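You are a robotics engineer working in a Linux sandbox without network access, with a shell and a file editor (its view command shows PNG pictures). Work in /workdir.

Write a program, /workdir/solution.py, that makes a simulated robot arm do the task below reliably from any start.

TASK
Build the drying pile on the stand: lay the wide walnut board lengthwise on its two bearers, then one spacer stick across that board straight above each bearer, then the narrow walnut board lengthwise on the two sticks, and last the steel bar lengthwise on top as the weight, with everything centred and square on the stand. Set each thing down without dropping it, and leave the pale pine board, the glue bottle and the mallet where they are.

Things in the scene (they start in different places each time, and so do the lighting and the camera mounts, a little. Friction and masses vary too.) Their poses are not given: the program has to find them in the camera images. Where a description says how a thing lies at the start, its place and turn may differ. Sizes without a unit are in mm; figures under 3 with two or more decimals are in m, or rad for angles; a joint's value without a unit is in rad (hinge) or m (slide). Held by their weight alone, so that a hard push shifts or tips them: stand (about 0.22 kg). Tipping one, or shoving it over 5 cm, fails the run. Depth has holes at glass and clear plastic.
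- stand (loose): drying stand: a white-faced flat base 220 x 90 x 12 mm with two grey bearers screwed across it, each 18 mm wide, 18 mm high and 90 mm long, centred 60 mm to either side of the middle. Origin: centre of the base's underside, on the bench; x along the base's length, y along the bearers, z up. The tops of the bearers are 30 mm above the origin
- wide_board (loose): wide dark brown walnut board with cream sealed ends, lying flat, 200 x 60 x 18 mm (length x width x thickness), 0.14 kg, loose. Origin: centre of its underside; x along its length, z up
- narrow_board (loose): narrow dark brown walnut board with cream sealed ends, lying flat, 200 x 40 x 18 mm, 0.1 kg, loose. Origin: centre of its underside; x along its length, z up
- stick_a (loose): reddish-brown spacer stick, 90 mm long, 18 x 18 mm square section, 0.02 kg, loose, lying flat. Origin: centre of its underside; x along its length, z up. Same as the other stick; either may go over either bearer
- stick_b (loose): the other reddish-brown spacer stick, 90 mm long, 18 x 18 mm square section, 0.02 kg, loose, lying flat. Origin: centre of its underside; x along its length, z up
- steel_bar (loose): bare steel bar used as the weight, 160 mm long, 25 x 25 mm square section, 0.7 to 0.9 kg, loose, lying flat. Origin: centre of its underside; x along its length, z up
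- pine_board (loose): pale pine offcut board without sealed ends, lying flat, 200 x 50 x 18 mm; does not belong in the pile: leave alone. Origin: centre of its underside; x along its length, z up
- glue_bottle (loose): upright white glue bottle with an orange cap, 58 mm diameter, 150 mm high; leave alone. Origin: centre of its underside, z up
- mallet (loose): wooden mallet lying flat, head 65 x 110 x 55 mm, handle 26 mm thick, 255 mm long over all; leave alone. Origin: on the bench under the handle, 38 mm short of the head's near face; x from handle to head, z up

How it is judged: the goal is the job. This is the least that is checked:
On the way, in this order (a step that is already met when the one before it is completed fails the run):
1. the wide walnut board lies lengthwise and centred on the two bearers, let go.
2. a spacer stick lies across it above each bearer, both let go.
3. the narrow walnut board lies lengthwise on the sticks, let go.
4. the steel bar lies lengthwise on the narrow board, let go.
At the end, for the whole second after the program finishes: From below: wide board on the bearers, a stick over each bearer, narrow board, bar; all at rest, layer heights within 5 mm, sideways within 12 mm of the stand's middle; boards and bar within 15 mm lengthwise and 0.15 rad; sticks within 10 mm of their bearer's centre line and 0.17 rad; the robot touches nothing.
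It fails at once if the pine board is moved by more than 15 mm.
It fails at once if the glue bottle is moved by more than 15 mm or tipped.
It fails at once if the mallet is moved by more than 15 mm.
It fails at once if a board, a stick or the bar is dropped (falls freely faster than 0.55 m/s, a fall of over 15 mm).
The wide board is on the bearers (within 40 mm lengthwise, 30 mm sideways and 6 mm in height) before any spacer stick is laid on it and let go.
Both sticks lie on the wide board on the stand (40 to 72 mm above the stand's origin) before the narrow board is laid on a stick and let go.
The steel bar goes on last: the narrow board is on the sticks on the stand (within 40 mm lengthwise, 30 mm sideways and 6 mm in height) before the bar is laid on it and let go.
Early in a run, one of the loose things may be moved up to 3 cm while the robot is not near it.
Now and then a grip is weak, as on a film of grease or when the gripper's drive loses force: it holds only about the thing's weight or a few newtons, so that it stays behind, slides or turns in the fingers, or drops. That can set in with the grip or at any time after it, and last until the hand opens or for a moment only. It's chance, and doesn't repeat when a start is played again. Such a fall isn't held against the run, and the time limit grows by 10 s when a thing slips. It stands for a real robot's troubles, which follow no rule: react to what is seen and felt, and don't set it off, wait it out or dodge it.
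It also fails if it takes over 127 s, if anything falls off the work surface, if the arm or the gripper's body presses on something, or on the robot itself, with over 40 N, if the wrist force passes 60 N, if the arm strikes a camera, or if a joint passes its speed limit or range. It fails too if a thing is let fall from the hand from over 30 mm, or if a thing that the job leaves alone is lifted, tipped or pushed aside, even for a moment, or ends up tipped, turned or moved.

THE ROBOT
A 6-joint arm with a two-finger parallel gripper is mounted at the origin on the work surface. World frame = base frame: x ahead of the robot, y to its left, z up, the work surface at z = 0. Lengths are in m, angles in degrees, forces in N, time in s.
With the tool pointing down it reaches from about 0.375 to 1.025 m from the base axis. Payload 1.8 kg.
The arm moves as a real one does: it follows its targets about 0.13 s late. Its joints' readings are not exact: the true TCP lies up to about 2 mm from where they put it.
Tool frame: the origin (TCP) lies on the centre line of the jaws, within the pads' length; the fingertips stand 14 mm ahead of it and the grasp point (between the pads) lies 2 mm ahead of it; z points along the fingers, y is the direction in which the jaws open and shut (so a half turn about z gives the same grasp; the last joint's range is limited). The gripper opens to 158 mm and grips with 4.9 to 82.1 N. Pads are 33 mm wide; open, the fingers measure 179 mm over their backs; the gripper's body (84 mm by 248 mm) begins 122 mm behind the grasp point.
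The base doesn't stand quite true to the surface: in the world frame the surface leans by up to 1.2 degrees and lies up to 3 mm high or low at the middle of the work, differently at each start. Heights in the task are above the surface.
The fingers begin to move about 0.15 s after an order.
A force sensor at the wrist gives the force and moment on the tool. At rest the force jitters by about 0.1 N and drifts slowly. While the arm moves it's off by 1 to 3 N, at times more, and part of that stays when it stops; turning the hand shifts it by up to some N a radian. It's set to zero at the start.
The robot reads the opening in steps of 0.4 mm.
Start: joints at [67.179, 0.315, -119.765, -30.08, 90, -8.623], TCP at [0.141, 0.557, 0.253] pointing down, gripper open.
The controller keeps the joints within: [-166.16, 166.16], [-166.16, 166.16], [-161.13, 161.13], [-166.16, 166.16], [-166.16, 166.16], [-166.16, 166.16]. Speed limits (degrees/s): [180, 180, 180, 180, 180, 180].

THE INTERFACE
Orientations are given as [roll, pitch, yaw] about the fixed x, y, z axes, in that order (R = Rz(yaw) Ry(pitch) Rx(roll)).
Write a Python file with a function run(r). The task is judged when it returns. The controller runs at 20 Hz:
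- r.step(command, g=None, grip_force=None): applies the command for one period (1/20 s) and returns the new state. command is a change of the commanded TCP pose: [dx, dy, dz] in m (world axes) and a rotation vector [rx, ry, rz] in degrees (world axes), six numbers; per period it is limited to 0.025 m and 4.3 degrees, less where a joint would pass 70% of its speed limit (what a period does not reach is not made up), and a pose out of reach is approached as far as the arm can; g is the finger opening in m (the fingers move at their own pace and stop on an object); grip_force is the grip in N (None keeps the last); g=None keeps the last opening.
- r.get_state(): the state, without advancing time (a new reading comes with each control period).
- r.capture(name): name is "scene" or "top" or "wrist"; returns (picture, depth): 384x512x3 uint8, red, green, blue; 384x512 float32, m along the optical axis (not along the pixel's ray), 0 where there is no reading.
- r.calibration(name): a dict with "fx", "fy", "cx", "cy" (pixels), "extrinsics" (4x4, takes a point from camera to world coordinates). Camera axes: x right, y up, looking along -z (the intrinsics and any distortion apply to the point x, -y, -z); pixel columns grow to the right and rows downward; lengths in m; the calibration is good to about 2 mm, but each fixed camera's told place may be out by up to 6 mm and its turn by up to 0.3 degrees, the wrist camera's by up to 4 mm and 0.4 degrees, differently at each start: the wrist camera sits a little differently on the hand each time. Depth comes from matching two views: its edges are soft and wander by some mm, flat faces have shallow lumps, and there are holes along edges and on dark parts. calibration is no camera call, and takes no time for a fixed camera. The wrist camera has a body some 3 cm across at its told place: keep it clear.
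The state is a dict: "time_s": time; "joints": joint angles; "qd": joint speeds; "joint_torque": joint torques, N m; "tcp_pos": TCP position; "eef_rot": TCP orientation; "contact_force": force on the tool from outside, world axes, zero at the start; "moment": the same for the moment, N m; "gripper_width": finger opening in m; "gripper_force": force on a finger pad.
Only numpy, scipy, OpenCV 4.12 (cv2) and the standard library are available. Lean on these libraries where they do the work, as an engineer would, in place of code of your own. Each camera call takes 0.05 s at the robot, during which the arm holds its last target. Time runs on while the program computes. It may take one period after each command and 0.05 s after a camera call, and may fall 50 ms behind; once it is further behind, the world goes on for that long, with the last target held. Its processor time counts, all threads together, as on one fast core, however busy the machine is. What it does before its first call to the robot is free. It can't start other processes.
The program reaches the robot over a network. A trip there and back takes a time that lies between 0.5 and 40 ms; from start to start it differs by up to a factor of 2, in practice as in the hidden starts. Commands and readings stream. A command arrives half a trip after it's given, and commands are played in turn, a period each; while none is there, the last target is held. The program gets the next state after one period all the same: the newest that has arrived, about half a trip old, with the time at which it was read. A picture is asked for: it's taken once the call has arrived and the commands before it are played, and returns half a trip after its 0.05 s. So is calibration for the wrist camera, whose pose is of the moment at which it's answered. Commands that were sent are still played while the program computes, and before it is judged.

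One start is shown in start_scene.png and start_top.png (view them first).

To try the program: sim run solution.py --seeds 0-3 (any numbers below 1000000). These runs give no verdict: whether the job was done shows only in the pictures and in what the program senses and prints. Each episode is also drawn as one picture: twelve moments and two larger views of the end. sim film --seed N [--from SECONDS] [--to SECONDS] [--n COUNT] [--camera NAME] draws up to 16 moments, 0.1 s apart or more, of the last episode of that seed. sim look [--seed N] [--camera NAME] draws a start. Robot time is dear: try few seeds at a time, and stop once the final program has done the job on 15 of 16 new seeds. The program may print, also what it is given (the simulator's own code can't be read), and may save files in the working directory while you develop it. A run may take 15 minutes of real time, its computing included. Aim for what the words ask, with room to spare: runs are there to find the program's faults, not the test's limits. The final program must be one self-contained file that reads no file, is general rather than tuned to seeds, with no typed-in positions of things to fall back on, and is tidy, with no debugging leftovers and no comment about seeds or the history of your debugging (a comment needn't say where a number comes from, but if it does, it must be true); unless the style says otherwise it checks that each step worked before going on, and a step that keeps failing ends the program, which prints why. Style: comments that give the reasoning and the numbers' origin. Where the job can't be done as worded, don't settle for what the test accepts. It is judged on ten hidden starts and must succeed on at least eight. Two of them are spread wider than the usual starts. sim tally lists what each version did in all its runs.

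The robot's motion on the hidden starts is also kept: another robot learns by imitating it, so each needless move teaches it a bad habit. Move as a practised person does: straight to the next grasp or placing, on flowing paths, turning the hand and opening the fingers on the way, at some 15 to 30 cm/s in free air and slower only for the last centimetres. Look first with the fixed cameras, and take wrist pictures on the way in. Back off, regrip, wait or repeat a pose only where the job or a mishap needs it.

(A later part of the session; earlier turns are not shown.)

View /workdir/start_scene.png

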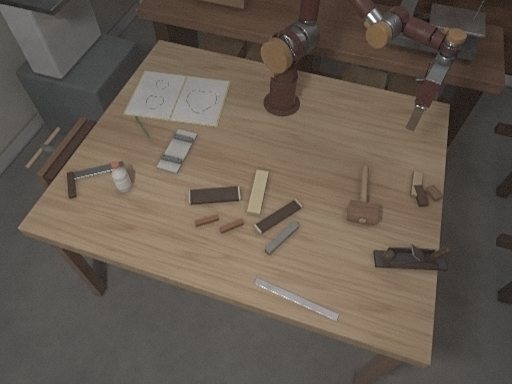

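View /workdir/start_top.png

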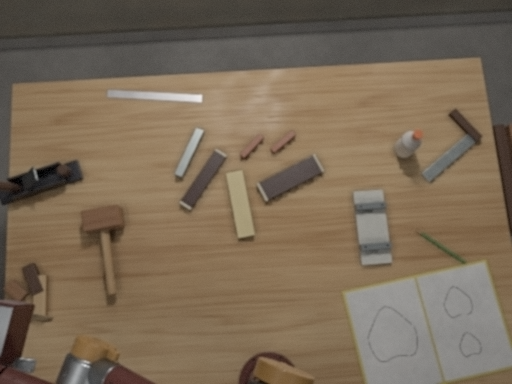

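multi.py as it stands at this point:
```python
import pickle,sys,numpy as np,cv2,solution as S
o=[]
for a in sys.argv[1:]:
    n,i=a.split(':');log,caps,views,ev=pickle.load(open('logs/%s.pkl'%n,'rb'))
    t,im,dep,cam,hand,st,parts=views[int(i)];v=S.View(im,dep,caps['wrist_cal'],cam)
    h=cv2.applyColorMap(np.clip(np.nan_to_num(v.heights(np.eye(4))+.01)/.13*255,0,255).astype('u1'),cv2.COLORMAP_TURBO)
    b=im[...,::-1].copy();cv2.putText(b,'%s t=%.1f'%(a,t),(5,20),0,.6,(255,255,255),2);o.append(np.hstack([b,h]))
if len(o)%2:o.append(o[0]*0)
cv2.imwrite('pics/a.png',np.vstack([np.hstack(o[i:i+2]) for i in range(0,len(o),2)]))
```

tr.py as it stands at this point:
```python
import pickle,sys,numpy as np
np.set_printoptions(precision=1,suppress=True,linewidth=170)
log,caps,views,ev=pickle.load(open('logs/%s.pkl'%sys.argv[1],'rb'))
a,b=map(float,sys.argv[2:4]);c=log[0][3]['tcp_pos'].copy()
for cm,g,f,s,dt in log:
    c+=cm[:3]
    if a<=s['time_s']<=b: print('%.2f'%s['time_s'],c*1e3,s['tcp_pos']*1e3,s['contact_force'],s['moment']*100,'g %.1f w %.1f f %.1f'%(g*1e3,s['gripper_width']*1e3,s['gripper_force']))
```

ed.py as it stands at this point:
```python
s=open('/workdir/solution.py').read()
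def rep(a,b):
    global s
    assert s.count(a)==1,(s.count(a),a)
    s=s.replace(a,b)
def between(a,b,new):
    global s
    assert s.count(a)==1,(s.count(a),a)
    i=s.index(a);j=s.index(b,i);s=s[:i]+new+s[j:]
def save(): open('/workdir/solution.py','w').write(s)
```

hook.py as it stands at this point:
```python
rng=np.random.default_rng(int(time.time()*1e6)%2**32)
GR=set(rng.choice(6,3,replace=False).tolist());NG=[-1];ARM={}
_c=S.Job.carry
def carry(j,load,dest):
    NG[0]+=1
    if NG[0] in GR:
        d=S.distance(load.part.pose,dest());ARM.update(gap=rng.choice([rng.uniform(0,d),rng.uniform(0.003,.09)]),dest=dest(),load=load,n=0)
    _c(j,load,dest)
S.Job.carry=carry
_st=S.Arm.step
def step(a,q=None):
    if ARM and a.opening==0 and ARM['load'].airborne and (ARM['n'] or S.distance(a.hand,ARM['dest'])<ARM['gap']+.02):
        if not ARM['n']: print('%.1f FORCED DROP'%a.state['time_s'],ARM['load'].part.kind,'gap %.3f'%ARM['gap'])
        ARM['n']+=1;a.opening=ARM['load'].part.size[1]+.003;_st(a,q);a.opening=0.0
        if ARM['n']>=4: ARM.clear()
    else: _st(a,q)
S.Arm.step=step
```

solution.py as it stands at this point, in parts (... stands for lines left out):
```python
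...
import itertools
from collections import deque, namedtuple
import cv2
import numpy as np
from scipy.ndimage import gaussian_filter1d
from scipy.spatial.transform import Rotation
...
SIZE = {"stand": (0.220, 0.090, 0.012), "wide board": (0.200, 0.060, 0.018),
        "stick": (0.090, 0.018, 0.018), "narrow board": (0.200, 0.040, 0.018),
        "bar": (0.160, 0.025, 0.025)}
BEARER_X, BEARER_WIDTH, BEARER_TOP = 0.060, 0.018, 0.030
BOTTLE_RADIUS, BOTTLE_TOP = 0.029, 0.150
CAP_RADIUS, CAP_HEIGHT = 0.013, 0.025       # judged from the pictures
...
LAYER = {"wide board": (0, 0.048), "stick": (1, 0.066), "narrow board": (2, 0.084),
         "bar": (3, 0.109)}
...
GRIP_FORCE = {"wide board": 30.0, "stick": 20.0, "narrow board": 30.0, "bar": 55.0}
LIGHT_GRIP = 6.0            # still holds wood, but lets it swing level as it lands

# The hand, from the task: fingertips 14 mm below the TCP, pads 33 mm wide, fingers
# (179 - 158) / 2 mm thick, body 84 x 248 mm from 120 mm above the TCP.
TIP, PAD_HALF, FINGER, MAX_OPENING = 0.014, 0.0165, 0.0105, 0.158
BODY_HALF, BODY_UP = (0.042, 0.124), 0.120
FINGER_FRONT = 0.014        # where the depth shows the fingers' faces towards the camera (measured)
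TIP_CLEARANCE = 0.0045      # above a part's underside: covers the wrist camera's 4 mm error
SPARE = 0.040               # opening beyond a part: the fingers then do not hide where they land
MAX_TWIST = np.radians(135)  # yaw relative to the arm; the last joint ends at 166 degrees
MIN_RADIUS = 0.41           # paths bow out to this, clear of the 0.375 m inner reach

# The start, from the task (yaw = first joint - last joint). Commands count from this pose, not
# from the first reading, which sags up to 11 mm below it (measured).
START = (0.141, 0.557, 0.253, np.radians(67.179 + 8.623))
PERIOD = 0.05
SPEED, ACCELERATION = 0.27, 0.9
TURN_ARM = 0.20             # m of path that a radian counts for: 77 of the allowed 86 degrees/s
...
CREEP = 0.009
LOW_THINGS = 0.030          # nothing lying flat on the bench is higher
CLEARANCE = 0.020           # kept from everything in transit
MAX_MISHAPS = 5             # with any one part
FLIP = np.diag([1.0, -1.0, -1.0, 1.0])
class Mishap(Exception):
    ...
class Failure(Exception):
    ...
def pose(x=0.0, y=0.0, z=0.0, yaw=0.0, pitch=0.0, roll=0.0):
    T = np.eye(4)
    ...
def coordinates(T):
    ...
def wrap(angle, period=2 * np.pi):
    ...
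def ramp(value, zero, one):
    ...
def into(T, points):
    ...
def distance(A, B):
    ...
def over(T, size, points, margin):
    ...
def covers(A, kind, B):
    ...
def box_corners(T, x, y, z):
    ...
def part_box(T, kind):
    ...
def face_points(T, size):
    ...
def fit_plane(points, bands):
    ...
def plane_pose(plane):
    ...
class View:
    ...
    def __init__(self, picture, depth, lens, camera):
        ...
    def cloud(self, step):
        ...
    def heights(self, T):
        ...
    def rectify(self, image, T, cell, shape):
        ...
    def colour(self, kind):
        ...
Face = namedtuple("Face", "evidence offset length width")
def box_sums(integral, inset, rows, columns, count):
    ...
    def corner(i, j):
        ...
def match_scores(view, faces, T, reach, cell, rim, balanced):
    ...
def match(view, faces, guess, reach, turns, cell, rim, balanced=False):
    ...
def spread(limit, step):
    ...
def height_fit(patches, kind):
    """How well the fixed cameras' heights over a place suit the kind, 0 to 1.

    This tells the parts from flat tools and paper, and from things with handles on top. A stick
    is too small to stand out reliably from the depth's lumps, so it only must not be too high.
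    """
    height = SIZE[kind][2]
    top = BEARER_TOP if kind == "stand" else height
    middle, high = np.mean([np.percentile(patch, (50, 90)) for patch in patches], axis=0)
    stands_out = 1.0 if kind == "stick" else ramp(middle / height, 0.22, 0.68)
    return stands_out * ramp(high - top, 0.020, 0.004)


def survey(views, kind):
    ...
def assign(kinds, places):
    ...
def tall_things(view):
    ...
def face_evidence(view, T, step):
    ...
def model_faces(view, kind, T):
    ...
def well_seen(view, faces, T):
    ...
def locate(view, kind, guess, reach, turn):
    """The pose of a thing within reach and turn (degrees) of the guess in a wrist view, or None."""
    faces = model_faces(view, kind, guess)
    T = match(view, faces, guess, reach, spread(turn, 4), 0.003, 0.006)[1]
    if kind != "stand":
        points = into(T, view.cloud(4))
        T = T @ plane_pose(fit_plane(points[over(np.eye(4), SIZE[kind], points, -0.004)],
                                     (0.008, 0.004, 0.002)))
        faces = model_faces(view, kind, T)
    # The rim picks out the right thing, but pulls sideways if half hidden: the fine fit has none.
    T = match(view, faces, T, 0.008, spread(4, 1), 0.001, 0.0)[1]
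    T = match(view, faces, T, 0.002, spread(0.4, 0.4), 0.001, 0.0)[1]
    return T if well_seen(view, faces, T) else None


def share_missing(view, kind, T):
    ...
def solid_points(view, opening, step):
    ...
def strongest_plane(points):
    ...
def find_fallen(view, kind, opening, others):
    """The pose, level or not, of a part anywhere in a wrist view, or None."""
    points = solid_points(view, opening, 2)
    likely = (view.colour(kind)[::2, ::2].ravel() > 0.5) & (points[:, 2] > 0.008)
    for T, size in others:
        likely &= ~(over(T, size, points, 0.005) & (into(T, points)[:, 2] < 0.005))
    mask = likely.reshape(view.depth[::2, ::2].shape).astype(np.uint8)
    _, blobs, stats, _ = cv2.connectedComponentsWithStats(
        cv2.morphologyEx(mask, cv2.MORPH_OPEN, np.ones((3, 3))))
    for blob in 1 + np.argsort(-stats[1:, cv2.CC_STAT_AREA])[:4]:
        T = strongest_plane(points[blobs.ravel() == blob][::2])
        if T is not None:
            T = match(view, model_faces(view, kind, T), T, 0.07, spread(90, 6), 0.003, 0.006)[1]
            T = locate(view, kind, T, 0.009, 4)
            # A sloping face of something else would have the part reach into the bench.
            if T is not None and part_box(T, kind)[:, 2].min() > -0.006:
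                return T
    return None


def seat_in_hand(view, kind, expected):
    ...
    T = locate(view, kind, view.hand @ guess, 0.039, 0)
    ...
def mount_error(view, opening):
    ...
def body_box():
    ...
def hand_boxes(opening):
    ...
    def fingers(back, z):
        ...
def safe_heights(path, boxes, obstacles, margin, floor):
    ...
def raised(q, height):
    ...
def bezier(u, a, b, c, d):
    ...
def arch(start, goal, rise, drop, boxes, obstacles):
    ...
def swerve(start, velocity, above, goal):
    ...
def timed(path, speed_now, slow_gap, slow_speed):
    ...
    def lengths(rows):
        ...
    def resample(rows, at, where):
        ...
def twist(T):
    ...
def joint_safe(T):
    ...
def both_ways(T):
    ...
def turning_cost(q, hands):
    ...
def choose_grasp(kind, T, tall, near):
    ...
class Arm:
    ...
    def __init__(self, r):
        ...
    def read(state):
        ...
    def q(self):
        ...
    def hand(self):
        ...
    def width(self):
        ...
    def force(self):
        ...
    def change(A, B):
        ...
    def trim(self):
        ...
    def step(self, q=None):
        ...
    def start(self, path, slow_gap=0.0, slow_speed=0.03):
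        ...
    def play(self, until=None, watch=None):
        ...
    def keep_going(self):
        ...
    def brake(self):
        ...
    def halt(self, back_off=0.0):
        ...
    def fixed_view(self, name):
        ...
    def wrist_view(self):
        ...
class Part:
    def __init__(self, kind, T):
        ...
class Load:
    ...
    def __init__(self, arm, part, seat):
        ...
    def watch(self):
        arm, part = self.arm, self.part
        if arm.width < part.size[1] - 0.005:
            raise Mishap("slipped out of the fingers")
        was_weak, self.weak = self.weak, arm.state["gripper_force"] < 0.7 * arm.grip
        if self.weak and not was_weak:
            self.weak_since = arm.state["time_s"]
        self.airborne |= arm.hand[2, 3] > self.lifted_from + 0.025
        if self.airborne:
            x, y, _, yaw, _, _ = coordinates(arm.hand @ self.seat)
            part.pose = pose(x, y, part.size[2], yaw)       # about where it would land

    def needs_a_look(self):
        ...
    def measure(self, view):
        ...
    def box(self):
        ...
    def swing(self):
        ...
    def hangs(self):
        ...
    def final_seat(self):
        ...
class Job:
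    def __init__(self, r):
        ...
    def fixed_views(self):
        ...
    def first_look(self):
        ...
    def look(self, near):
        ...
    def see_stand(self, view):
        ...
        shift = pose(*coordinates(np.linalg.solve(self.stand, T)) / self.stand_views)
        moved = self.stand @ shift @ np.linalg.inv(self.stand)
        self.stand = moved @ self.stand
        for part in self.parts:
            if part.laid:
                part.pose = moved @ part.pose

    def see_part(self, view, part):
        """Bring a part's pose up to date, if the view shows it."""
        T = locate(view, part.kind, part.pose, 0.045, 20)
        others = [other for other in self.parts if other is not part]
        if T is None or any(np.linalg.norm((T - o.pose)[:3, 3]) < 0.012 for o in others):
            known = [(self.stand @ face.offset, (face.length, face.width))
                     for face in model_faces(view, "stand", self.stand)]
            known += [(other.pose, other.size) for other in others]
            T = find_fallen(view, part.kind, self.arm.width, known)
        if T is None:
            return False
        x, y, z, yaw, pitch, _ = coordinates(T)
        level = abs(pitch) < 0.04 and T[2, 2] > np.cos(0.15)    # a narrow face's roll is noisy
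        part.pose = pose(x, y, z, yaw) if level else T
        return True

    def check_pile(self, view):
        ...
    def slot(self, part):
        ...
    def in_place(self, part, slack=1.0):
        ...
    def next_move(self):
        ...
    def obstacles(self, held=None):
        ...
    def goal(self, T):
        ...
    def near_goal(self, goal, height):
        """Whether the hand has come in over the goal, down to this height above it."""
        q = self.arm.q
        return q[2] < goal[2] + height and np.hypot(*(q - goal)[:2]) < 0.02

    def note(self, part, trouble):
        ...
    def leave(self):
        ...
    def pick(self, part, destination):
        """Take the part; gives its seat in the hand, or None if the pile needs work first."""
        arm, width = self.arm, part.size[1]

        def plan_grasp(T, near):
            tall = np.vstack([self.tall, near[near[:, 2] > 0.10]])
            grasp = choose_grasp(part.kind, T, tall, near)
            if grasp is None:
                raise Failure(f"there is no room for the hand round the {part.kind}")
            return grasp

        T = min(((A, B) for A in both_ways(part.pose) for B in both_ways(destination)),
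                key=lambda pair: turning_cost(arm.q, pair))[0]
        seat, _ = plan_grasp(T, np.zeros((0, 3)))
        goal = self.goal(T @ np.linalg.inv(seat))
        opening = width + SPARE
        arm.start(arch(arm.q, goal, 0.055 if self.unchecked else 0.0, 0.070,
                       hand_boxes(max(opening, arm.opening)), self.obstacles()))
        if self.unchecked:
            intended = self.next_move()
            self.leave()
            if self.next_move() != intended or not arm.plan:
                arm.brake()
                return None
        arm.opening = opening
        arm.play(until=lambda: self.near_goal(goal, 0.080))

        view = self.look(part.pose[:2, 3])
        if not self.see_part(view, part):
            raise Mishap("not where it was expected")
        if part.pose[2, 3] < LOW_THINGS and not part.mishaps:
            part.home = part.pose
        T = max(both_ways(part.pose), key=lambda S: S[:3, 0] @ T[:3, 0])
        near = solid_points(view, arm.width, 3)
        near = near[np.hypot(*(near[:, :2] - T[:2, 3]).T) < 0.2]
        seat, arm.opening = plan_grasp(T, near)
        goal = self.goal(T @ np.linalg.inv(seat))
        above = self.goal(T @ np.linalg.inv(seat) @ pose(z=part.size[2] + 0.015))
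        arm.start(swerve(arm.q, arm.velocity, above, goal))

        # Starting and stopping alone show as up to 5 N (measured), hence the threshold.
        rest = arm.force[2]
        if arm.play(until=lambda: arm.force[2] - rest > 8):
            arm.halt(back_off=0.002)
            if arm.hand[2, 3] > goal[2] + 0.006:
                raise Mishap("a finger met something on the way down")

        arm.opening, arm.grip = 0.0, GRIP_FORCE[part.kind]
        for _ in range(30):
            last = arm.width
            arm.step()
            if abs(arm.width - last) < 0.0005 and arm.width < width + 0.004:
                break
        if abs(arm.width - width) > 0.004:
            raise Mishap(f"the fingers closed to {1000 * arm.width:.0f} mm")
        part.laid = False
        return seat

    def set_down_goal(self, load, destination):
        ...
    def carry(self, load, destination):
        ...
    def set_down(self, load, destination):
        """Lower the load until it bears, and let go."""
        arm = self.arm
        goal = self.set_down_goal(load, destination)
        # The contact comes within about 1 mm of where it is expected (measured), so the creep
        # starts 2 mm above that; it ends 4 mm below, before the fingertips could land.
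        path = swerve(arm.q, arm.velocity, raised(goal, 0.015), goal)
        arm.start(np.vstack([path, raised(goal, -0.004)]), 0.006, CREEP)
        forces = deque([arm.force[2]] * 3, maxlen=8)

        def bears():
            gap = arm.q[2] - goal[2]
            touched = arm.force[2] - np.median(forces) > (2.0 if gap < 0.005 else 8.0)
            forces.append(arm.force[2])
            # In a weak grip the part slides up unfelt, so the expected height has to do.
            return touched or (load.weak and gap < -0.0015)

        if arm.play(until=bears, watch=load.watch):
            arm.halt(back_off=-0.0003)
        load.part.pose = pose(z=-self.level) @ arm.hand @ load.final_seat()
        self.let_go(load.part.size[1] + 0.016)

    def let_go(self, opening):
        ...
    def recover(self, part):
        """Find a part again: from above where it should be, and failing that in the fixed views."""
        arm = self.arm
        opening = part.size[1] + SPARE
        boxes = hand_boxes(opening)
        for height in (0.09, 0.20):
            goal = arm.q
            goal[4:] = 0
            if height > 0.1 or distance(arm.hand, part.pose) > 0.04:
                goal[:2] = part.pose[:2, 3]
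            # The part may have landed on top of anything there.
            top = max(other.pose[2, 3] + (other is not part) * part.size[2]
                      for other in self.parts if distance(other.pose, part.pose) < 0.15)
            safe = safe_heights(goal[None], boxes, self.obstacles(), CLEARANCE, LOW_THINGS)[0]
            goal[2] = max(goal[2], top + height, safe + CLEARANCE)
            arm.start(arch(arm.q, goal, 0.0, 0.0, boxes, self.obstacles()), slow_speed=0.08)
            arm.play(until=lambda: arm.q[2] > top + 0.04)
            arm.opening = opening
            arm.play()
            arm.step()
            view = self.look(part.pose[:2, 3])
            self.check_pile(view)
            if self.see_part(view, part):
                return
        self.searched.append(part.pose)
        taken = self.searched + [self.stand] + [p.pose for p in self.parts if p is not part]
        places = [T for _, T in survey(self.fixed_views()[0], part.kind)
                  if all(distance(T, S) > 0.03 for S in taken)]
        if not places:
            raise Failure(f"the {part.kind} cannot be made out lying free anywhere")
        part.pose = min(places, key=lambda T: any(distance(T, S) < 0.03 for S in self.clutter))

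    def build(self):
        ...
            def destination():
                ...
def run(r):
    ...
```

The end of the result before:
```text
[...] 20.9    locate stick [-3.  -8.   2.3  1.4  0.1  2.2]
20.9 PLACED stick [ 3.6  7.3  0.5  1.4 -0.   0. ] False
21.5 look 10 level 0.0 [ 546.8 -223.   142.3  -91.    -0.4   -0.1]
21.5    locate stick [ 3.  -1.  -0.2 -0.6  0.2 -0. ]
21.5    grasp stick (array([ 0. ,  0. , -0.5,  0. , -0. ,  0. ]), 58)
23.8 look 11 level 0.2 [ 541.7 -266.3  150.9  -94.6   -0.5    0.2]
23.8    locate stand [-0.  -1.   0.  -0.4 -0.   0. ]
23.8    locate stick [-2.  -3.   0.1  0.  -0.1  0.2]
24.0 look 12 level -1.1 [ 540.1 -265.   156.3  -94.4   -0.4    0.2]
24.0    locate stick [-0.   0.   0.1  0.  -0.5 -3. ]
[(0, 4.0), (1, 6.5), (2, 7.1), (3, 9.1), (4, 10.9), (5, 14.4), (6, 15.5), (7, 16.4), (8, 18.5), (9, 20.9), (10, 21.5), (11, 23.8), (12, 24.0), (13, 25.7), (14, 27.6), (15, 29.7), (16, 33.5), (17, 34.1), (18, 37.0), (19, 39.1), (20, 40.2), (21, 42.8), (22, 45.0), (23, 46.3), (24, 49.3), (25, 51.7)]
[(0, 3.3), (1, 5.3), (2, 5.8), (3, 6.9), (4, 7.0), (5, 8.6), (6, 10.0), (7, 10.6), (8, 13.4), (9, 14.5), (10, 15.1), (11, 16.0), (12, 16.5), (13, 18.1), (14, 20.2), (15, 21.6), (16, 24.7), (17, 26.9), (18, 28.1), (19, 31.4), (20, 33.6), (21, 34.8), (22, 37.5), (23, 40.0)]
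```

```bash
cd /workdir; OMP_NUM_THREADS=1 python3 t1.py | tr -d '[]' | awk '$10<0.3||$11<0.3' ; cat > t6.py <<'E'
import pickle,numpy as np,solution as S,glob
np.set_printoptions(precision=3,suppress=True,linewidth=170)
for n in ('17448558','17462905'):
    log,caps,views,ev=pickle.load(open('logs/%s.pkl'%n,'rb'));t,im,dep,cam,hand,st,parts=views[-1]
    v=S.View(im,dep,caps['wrist_cal'],cam);v.hand=hand;print(log[-1][3]['gripper_width'],parts[0][1][:3,3])
    P=S.solid_points(v,log[-1][3]['gripper_width'],3);tall=P[P[:,2]>.1];print(len(tall),S.into(hand,tall)[:8])
    L=S.into(parts[0][1],P);L=L[(L[:,2]>-.012)&~S.over(np.eye(4),S.SIZE['wide board'],L,.006)];print(len(L),L[:8])
    print(S.choose_grasp('wide board',parts[0][1],tall,P[np.isfinite(P[:,0])]))
E
python3 t6.py; python3 multi.py 17511953:7 17511953:8 17511953:9 17511953:10 17492930:9 17492930:10 17492930:11 17492930:12;  python3 tr.py 17511953 19.2 20.6
```

View /workdir/pics/a.png

```text
 1 1.23 1.12 0.74 0.73 1.1  1.06 1.03 0.62 0.18 0.17 0.62 0.76  wide board  0.07 -0.  
 5 1.15 1.02 0.64 0.64 0.99 1.14 9.   0.67 0.3  0.29 0.67 9.  
12 1.19 1.11 0.69 0.65 1.06 0.99 0.82 0.53 0.08 0.03 0.53 0.65
13 1.24 0.86 0.82 0.75 1.07 1.07 9.   0.5  0.22 0.15 0.5  9.  
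20 1.15 1.19 0.85 0.76 1.06 1.05 9.   0.65 0.32 0.23 0.65 9.  
28 1.14 1.11 0.65 0.67 0.93 1.1  0.91 0.67 0.27 0.3  0.67 9.  
31 1.29 1.13 0.83 0.71 1.03 1.03 9.   0.64 0.31 0.19 0.64 9.  
33 1.21 1.15 0.62 0.53 1.01 1.04 9.   0.64 0.22 0.13 0.64 9.  
36 1.22 0.81 0.67 0.62 0.85 0.98 0.92 0.45 0.12 0.07 0.45 0.78
45 1.23 1.07 0.63 0.57 0.83 1.05 9.   0.61 0.19 0.12 0.61 9.  
0.09996 [0.508 0.16  0.012]
0 []
5910 [[ 0.155  0.187 -0.012]
 [ 0.155  0.159 -0.011]
 [ 0.156  0.152 -0.012]
 [ 0.156  0.124 -0.011]
 [ 0.157  0.106 -0.012]
 [ 0.157  0.094 -0.012]
 [ 0.157  0.092 -0.012]
 [ 0.158  0.052 -0.012]]
None
0.09996 [0.479 0.286 0.012]
0 []
7817 [[ 0.156  0.194 -0.012]
 [ 0.156  0.191 -0.011]
 [ 0.156  0.189 -0.012]
 [ 0.156  0.187 -0.011]
 [ 0.156  0.182 -0.012]
 [ 0.156  0.18  -0.012]
 [ 0.156  0.167 -0.012]
 [ 0.156  0.157 -0.012]]
None
19.22 [ 538.9 -272.3   57. ] [ 542.6 -265.5   70.1] [ 1.1 -0.5 -1.3] [-9.7 -1.2 -1.6] g 0.0 w 18.0 f 16.1
19.27 [ 538.9 -272.3   56.4] [ 542.5 -265.6   69. ] [ 0.8 -0.5 -1.3] [-10.7   1.3  -1.4] g 0.0 w 18.0 f 16.1
19.32 [ 538.9 -272.3   55.8] [ 542.4 -265.6   68.1] [ 0.7 -0.7 -1. ] [-12.2   0.1  -1.5] g 0.0 w 18.0 f 16.1
19.37 [ 538.9 -272.3   55.4] [ 542.4 -265.5   67.4] [ 0.7 -0.1 -1.4] [-10.9   1.4  -1.2] g 0.0 w 18.0 f 16.1
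19.42 [ 538.9 -272.3   54.9] [ 542.4 -265.5   66.8] [ 0.7 -0.  -1.6] [-10.6   0.   -2.6] g 0.0 w 18.0 f 16.1
19.47 [ 538.9 -272.3   54.5] [ 542.3 -265.5   66.2] [ 0.4 -0.5 -1.5] [-11.1   2.4  -3.3] g 0.0 w 18.0 f 16.1
19.52 [ 538.9 -272.3   54. ] [ 542.3 -265.5   65.7] [ 0.5 -0.5 -1.3] [-9.6  1.6 -1.9] g 0.0 w 18.0 f 16.1
19.57 [ 538.9 -272.3   53.6] [ 542.3 -265.4   65.3] [ 0.6 -0.4 -1.3] [-10.7  -1.   -4. ] g 0.0 w 18.0 f 16.1
19.62 [ 538.9 -272.3   53.1] [ 542.3 -265.5   64.9] [ 0.3  0.1 -0. ] [-3.6 11.9 -2.1] g 0.0 w 18.0 f 16.1
19.67 [ 538.9 -272.3   52.7] [ 542.6 -265.6   64.7] [ 0.5 -0.3  0.3] [-6.   7.9 -3.6] g 0.0 w 18.0 f 16.1
19.72 [ 538.9 -272.3   52.2] [ 542.6 -265.7   64.3] [ 0.5 -0.5  0.1] [-9.2  5.3 -2.7] g 0.0 w 18.0 f 16.1
19.77 [ 538.9 -272.3   51.8] [ 542.6 -265.7   63.8] [ 0.9 -0.4  0.1] [-10.8  -3.2  -2.5] g 0.0 w 18.0 f 16.1
19.82 [ 538.9 -272.3   51.3] [ 542.6 -265.7   63.4] [ 0.9 -0.5  0.2] [-13.6  -4.7  -2.3] g 0.0 w 18.0 f 16.1
19.87 [ 538.9 -272.3   50.9] [ 542.6 -265.6   62.9] [ 1.  -0.6  0.1] [-13.1 -10.1  -1.1] g 0.0 w 18.0 f 16.1
19.92 [ 538.9 -272.3   50.4] [ 542.5 -265.5   62.3] [ 0.7 -0.6  0.3] [-14.3  -7.4  -3. ] g 0.0 w 18.0 f 16.1
19.97 [ 538.9 -272.3   50. ] [ 542.7 -265.8   62.2] [ 0.8 -0.1  2. ] [-2.5 11.1 -1.7] g 0.0 w 18.0 f 16.3
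20.02 [ 538.9 -272.3   50. ] [ 543.2 -266.    62.2] [ 0.5 -0.   4.1] [-0.6 14.2 -3.2] g 34.0 w 18.0 f 16.3
20.07 [ 538.9 -272.3   50. ] [ 543.5 -266.3   62.2] [0.4 0.1 6.2] [ 5.3 17.8 -3. ] g 34.0 w 18.0 f 16.5
20.12 [ 538.9 -272.3   50. ] [ 543.7 -266.6   62.2] [ 0.3 -0.3  6.9] [10.  16.4 -2.6] g 34.0 w 18.0 f 16.4
20.17 [ 538.9 -272.3   50. ] [ 544.  -266.7   62.2] [ 1.9 -1.   5.4] [-13.7 -39.6  -4.1] g 34.0 w 20.0 f 2.6
20.22 [ 538.9 -272.3   50. ] [ 544.3 -266.7   62.3] [ 2.6 -0.7  5.5] [ -6.5 -39.9  -1.4] g 34.0 w 28.2 f 3.3
20.27 [ 538.9 -272.3   51.2] [ 544.2 -266.6   62.3] [ 2.2 -0.4  5.5] [ -2.1 -35.7  -1.9] g 34.0 w 32.1 f 3.4
20.32 [ 538.9 -272.3   54.5] [ 544.3 -266.7   62.3] [ 2.9 -0.6  5.2] [ -6.3 -43.9  -1.8] g 34.0 w 33.3 f 3.3
20.37 [ 538.9 -272.3   60.2] [ 544.2 -266.7   62.3] [ 2.5 -0.6  5.5] [ -8.5 -38.   -2.3] g 34.0 w 33.7 f 3.4
20.42 [ 538.9 -272.4   68. ] [ 543.9 -266.6   62.3] [ 3.8 -2.1  1.8] [-21.3 -52.6  -3.8] g 34.0 w 33.7 f 1.6
20.47 [ 539.  -272.5   78.2] [ 540.5 -265.3   62.4] [ 1.3 -1.7 -2.9] [-18.9   3.6  -2.5] g 34.0 w 34.1 f 0.0
20.52 [ 539.1 -272.5   89.7] [ 537.4 -263.    64.9] [ 0.6 -0.1 -5.1] [-6.8 10.4 -2.3] g 34.0 w 34.1 f 0.0
20.57 [ 539.3 -272.1   99.3] [ 536.6 -262.    72.1] [ 1.   0.5 -3.8] [-5.3  1.  -0.9] g 34.0 w 34.1 f 0.0
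```

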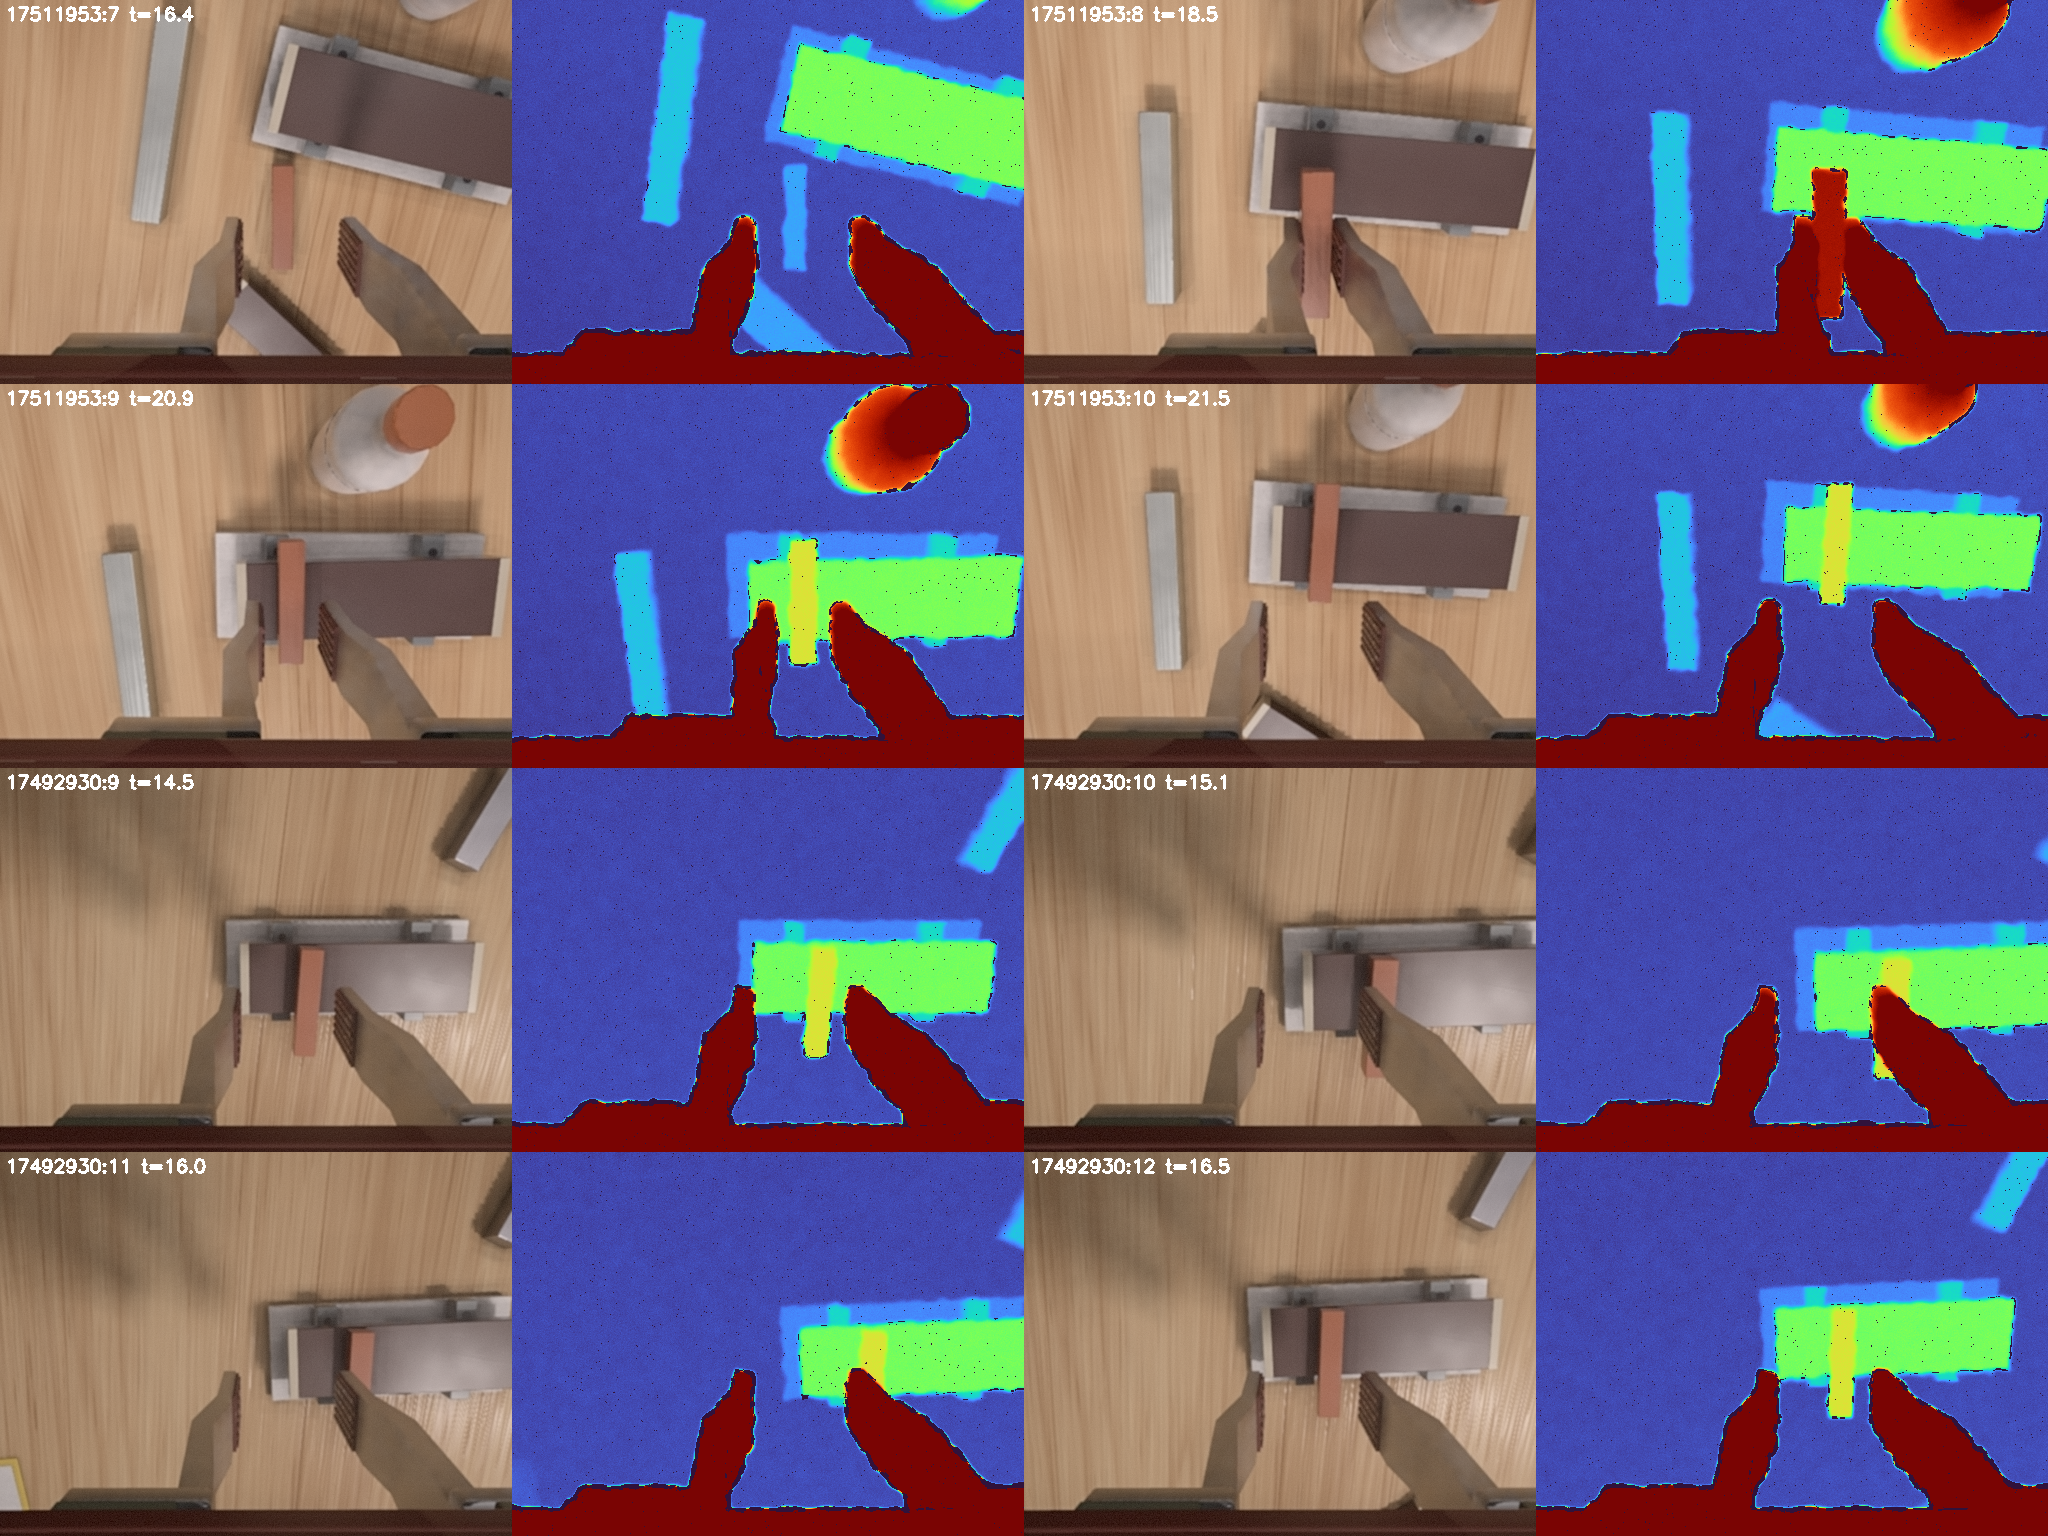

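```bash
cd /workdir; python3 - <<'E'
from ed import *
rep("""A stick
    is too small to stand out reliably from the depth's lumps, so it only must not be too high.""","""A stick
    hardly stands out from the depth's lumps, so little is asked of it.""")
rep("""1.0 if kind == "stick" else ramp(middle / height, 0.22, 0.68)""","""ramp(middle / height, *((0.05, 0.35) if kind == "stick" else (0.22, 0.68)))""")
rep("""    return T if well_seen(view, faces, T) else None
""","""    # A lower or a sloping face of something else would have the part reach into the bench.
    on_bench = part_box(T, kind)[:, 2].min() > -0.0045
    return T if on_bench and well_seen(view, faces, T) else None
""")
rep("""            # A sloping face of something else would have the part reach into the bench.
            if T is not None and part_box(T, kind)[:, 2].min() > -0.006:""","""            if T is not None:""")
between("    def see_part","        x, y, z, yaw, pitch, _ = coordinates(T)",'''    def see_part(self, view, part, fallen=False):
        """Bring a part's pose up to date, if the view shows it.

        Shape alone is enough where the part is expected; after a fall its colour must agree too.
        """
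        T = None if fallen else locate(view, part.kind, part.pose, 0.045, 20)
        others = [other for other in self.parts if other is not part]
        if T is None or any(np.linalg.norm((T - o.pose)[:3, 3]) < 0.012 for o in others):
            known = [(self.stand @ face.offset, (face.length, face.width))
                     for face in model_faces(view, "stand", self.stand)]
            known += [(other.pose, other.size) for other in others]
            T = find_fallen(view, part.kind, self.arm.width, known)
        if T is None:
            return False
''')
rep("""            if self.see_part(view, part):
                return
        self.searched""","""            if self.see_part(view, part, fallen=True) or (last and self.see_part(view, part)):
                return
        self.searched""")
rep("for height in (0.09, 0.20):","for height, last in ((0.09, False), (0.20, True)):")
rep("if height > 0.1 or distance","if last or distance")
between("        arm.play(until=lambda: self.near_goal(goal, 0.080))","        if part.pose[2, 3] < LOW","""        # If a finger hides the part in the first picture, there is height left for a second.
        for height in (0.080, 0.055):
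            arm.play(until=lambda: self.near_goal(goal, height))
            view = self.look(goal)
            if self.see_part(view, part):
                break
        else:
            raise Mishap("not where it was expected")
""")
rep("np.hypot(*(q - goal)[:2]) < 0.02\n\n","np.hypot(*(q - goal)[:2]) < 0.012\n\n")
rep("0.055 if self.unchecked else 0.0, 0.070","0.055 if self.unchecked else 0.0, 0.072")
rep('< 0.7 * arm.grip','< 0.93 * arm.grip')
rep("TIP_CLEARANCE = 0.0045 ","TIP_CLEARANCE = 0.0055 ")
between("        # The contact comes within","        load.part.pose = pose(z=-self","""        # The contact comes within about 1 mm of where it is expected (measured), so the creep
        # starts 2 mm above that; it ends 3 mm below, before the fingertips could land.
        path = swerve(arm.q, arm.velocity, raised(goal, 0.015), goal)
        arm.start(np.vstack([path, raised(goal, -0.003)]), 0.005, CREEP)
        forces = deque([arm.force[2]] * 3, maxlen=8)

        def bears():
            # The slower the hand, the quieter the force reading, and the less it takes.
            gap = arm.q[2] - goal[2]
            enough = np.interp(gap, (0.0, 0.004, 0.008), (1.1, 2.5, 8.0))
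            touched = arm.force[2] - np.median(forces) > enough
            forces.append(arm.force[2])
            # In a weak grip the part slides up unfelt, so the expected height has to do.
            return touched or (load.weak and gap < -0.0012)

        arm.play(until=bears, watch=load.watch)
        arm.halt(back_off=0.0005 if load.weak else -0.0003)
""")
save()
E
OMP_NUM_THREADS=1 python3 t1.py | tr -d '[]' | awk '{for(i=2;i<=13;i++){if(NR==1||$i<m[i])m[i]=$i}} /FAIL|None/{print} END{for(i=2;i<=13;i++)printf "%s ",m[i];print ""}'
sed -i 's/rng.choice(6,3,replace=False)/rng.choice([0,2,3,4,5,6],3,replace=False)/' hook.py
sim run dev.py --seeds 15-17,19-21 | grep -v -e SEAT -e mount
```

```text
1.09 0.81 0.62 0.51 0.83 0.92 0.68 0.39 0.54 0.43 0.39 0.61 
seed 15: ran (50.59 s, 0.45 s of it while the program computed)
  peaks (forces smoothed over 0.04 s; joint_speed as a share of its limit): {'wrist_N': 27.37, 'joint_speed': 0.47}
  printed:
    7.1 FORCED DROP wide board gap 0.252
    7.8 s, wide board: slipped out of the fingers
    31.3 FORCED DROP narrow board gap 0.030
    31.9 s, narrow board: slipped out of the fingers
    34.5 FORCED DROP narrow board gap 0.001
    35.0 s, narrow board: slipped out of the fingers
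    37.7 s, narrow board: slipped out of the fingers
    The pile is built and checked.
    log 17952991
    13.2 PLACED wide board [-2.6 -1.8  0.3 -0.1 -0.   0. ] True
    19.2 PLACED stick [-1.7  0.7  0.4  0.1 -0.   0. ] True
    26.8 PLACED stick [ 0.3  2.   0.7  0.4 -0.   0. ] True
    42.3 PLACED narrow board [-0.8 -0.   0.3 -0.  -0.   0. ] True
    49.2 PLACED bar [-1.8  2.8  0.4 -0.  -0.   0. ] True
seed 16: ran (56.5 s, 0.57 s of it while the program computed)
  peaks (forces smoothed over 0.04 s; joint_speed as a share of its limit): {'wrist_N': 17.97, 'joint_speed': 0.43}
  printed:
    4.9 FORCED DROP wide board gap 0.097
    5.5 s, wide board: slipped out of the fingers
    18.3 s, stick: a finger met something on the way down
    21.8 FORCED DROP stick gap 0.037
    22.4 s, stick: slipped out of the fingers
    39.1 FORCED DROP bar gap 0.194
    39.7 s, bar: slipped out of the fingers
    45.7 s, wide board: has been knocked off its place
    45.7 s, stick: has been knocked off its place
    45.7 s, narrow board: has been knocked off its place
    45.7 s, bar: lies off its place
    53.5 s, wide board: not where it was expected
    Stopped: the wide board cannot be made out lying free anywhere.
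    log 17946971
    11.1 PLACED wide board [ 1.  -0.6  0.1 -0.1 -0.   0. ] True
    16.5 PLACED stick [-1.6 -0.6  0.4 -1.7 -0.   0. ] True
    27.6 PLACED stick [-0.5 -1.   0.1 -0.6 -0.   0. ] True
    35.7 PLACED narrow board [ 2.5 -0.6  0.1  0.3  0.   0. ] True
    45.8 PLACED bar [ 131.9 -117.9  -74.4  -16.3    6.3    2.6] False
    52.6 PLACED stick [  95.5 -139.   -47.9  -85.8   -0.     0. ] False
seed 17: ran (80.56 s, 0.41 s of it while the program computed)
  peaks (forces smoothed over 0.04 s; joint_speed as a share of its limit): {'wrist_N': 13.05, 'joint_speed': 0.44}
  printed:
    24.4 FORCED DROP narrow board gap 0.174
    25.0 s, narrow board: slipped out of the fingers
    34.5 FORCED DROP bar gap 0.349
    35.1 s, bar: slipped out of the fingers
    38.8 FORCED DROP bar gap 0.101
    39.4 s, bar: slipped out of the fingers
    40.0 s, wide board: has been knocked off its place
    40.0 s, stick: has been knocked off its place
    40.0 s, stick: has been knocked off its place
    40.0 s, narrow board: has been knocked off its place
    54.8 s, wide board: lies off its place
    Stopped: there is no room for the hand round the narrow board.
    log 17976402
    7.7 PLACED wide board [2.9 3.1 0.2 0.  0.  0. ] True
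    13.3 PLACED stick [-0.3 -0.4 -0.  -0.2 -0.   0. ] True
    19.4 PLACED stick [ 0.9 -1.6  0.  -0.4 -0.   0. ] True
    30.5 PLACED narrow board [ 3.2  1.6 -0.   0.   0.   0. ] True
    48.7 PLACED stick [ -86.7 -156.3  -47.9   14.1   -0.     0. ] False
    54.8 PLACED wide board [  9.2 -21.8   0.    5.6   0.    0. ] False
    60.6 PLACED stick [-243.1 -282.7  -47.8   14.7   -0.     0. ] False
    65.9 PLACED wide board [ 1.6  2.1  0.2 -0.2 -0.   0. ] True
    71.7 PLACED stick [-1.2 -0.5 -0.1 -0.5 -0.   0. ] True
    78.2 PLACED stick [ 2.7 -0.  -0.1  0.7 -0.   0. ] True
seed 19: ran (8.97 s, 0.57 s of it while the program computed)
  peaks (forces smoothed over 0.04 s; joint_speed as a share of its limit): {'wrist_N': 4.98, 'joint_speed': 0.3}
  printed:
    5.5 FORCED DROP wide board gap 0.146
    6.2 s, wide board: slipped out of the fingers
    Stopped: the wide board cannot be made out lying free anywhere.
    log 17884321
seed 20: ran (49.98 s, 0.38 s of it while the program computed)
  peaks (forces smoothed over 0.04 s; joint_speed as a share of its limit): {'wrist_N': 13.31, 'joint_speed': 0.46}
  printed:
    7.6 FORCED DROP wide board gap 0.032
    8.2 s, wide board: slipped out of the fingers
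    24.1 FORCED DROP stick gap 0.084
    24.7 s, stick: slipped out of the fingers
    28.6 FORCED DROP stick gap 0.005
    29.1 s, stick: slipped out of the fingers
    The pile is built and checked.
    log 17945470
    12.3 PLACED wide board [ 2.6  0.1  0.1  0.2 -0.   0. ] True
    19.1 PLACED stick [-0.2 -1.4  0.5  1.  -0.   0. ] True
    33.9 PLACED stick [-0.7  0.1  0.   0.3 -0.   0. ] True
    40.4 PLACED narrow board [ 1.2 -1.2  0.   0.1  0.   0. ] True
    48.6 PLACED bar [ 1.1  2.3  0.1 -0.  -0.   0. ] True
seed 21: ran (45.16 s, 0.4 s of it while the program computed)
  peaks (forces smoothed over 0.04 s; joint_speed as a share of its limit): {'wrist_N': 13.17, 'joint_speed': 0.46}
  printed:
    4.6 FORCED DROP wide board gap 0.172
    5.2 s, wide board: slipped out of the fingers
    19.8 FORCED DROP stick gap 0.049
    20.4 s, stick: slipped out of the fingers
    35.9 FORCED DROP bar gap 0.026
    36.5 s, bar: slipped out of the fingers
    37.3 s, stick: has been knocked off its place
    37.3 s, stick: has been knocked off its place
    37.3 s, narrow board: has been knocked off its place
    Stopped: there is no room for the hand round the stick.
    log 18012924
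    10.5 PLACED wide board [-2.2  0.8  0.   0.  -0.   0. ] True
    16.1 PLACED stick [ 2.   0.5 -0.3  0.3  0.   0. ] True
    25.4 PLACED stick [-1.1 -0.5 -0.3  0.3  0.   0. ] True
    31.8 PLACED narrow board [-1.  -2.1 -0.3 -0.3 -0.   0. ] True
    42.6 PLACED stick [-1.7  2.6 -0.4  0.5  0.   0. ] True
seed 15 drawn, picture: /workdir/pics/film_66_15.png
seed 16 drawn, picture: /workdir/pics/film_66_16.png
seed 17 drawn, picture: /workdir/pics/film_66_17.png
seed 19 drawn, picture: /workdir/pics/film_66_19.png
seed 20 drawn, picture: /workdir/pics/film_66_20.png
seed 21 drawn, picture: /workdir/pics/film_66_21.png
6 run
```

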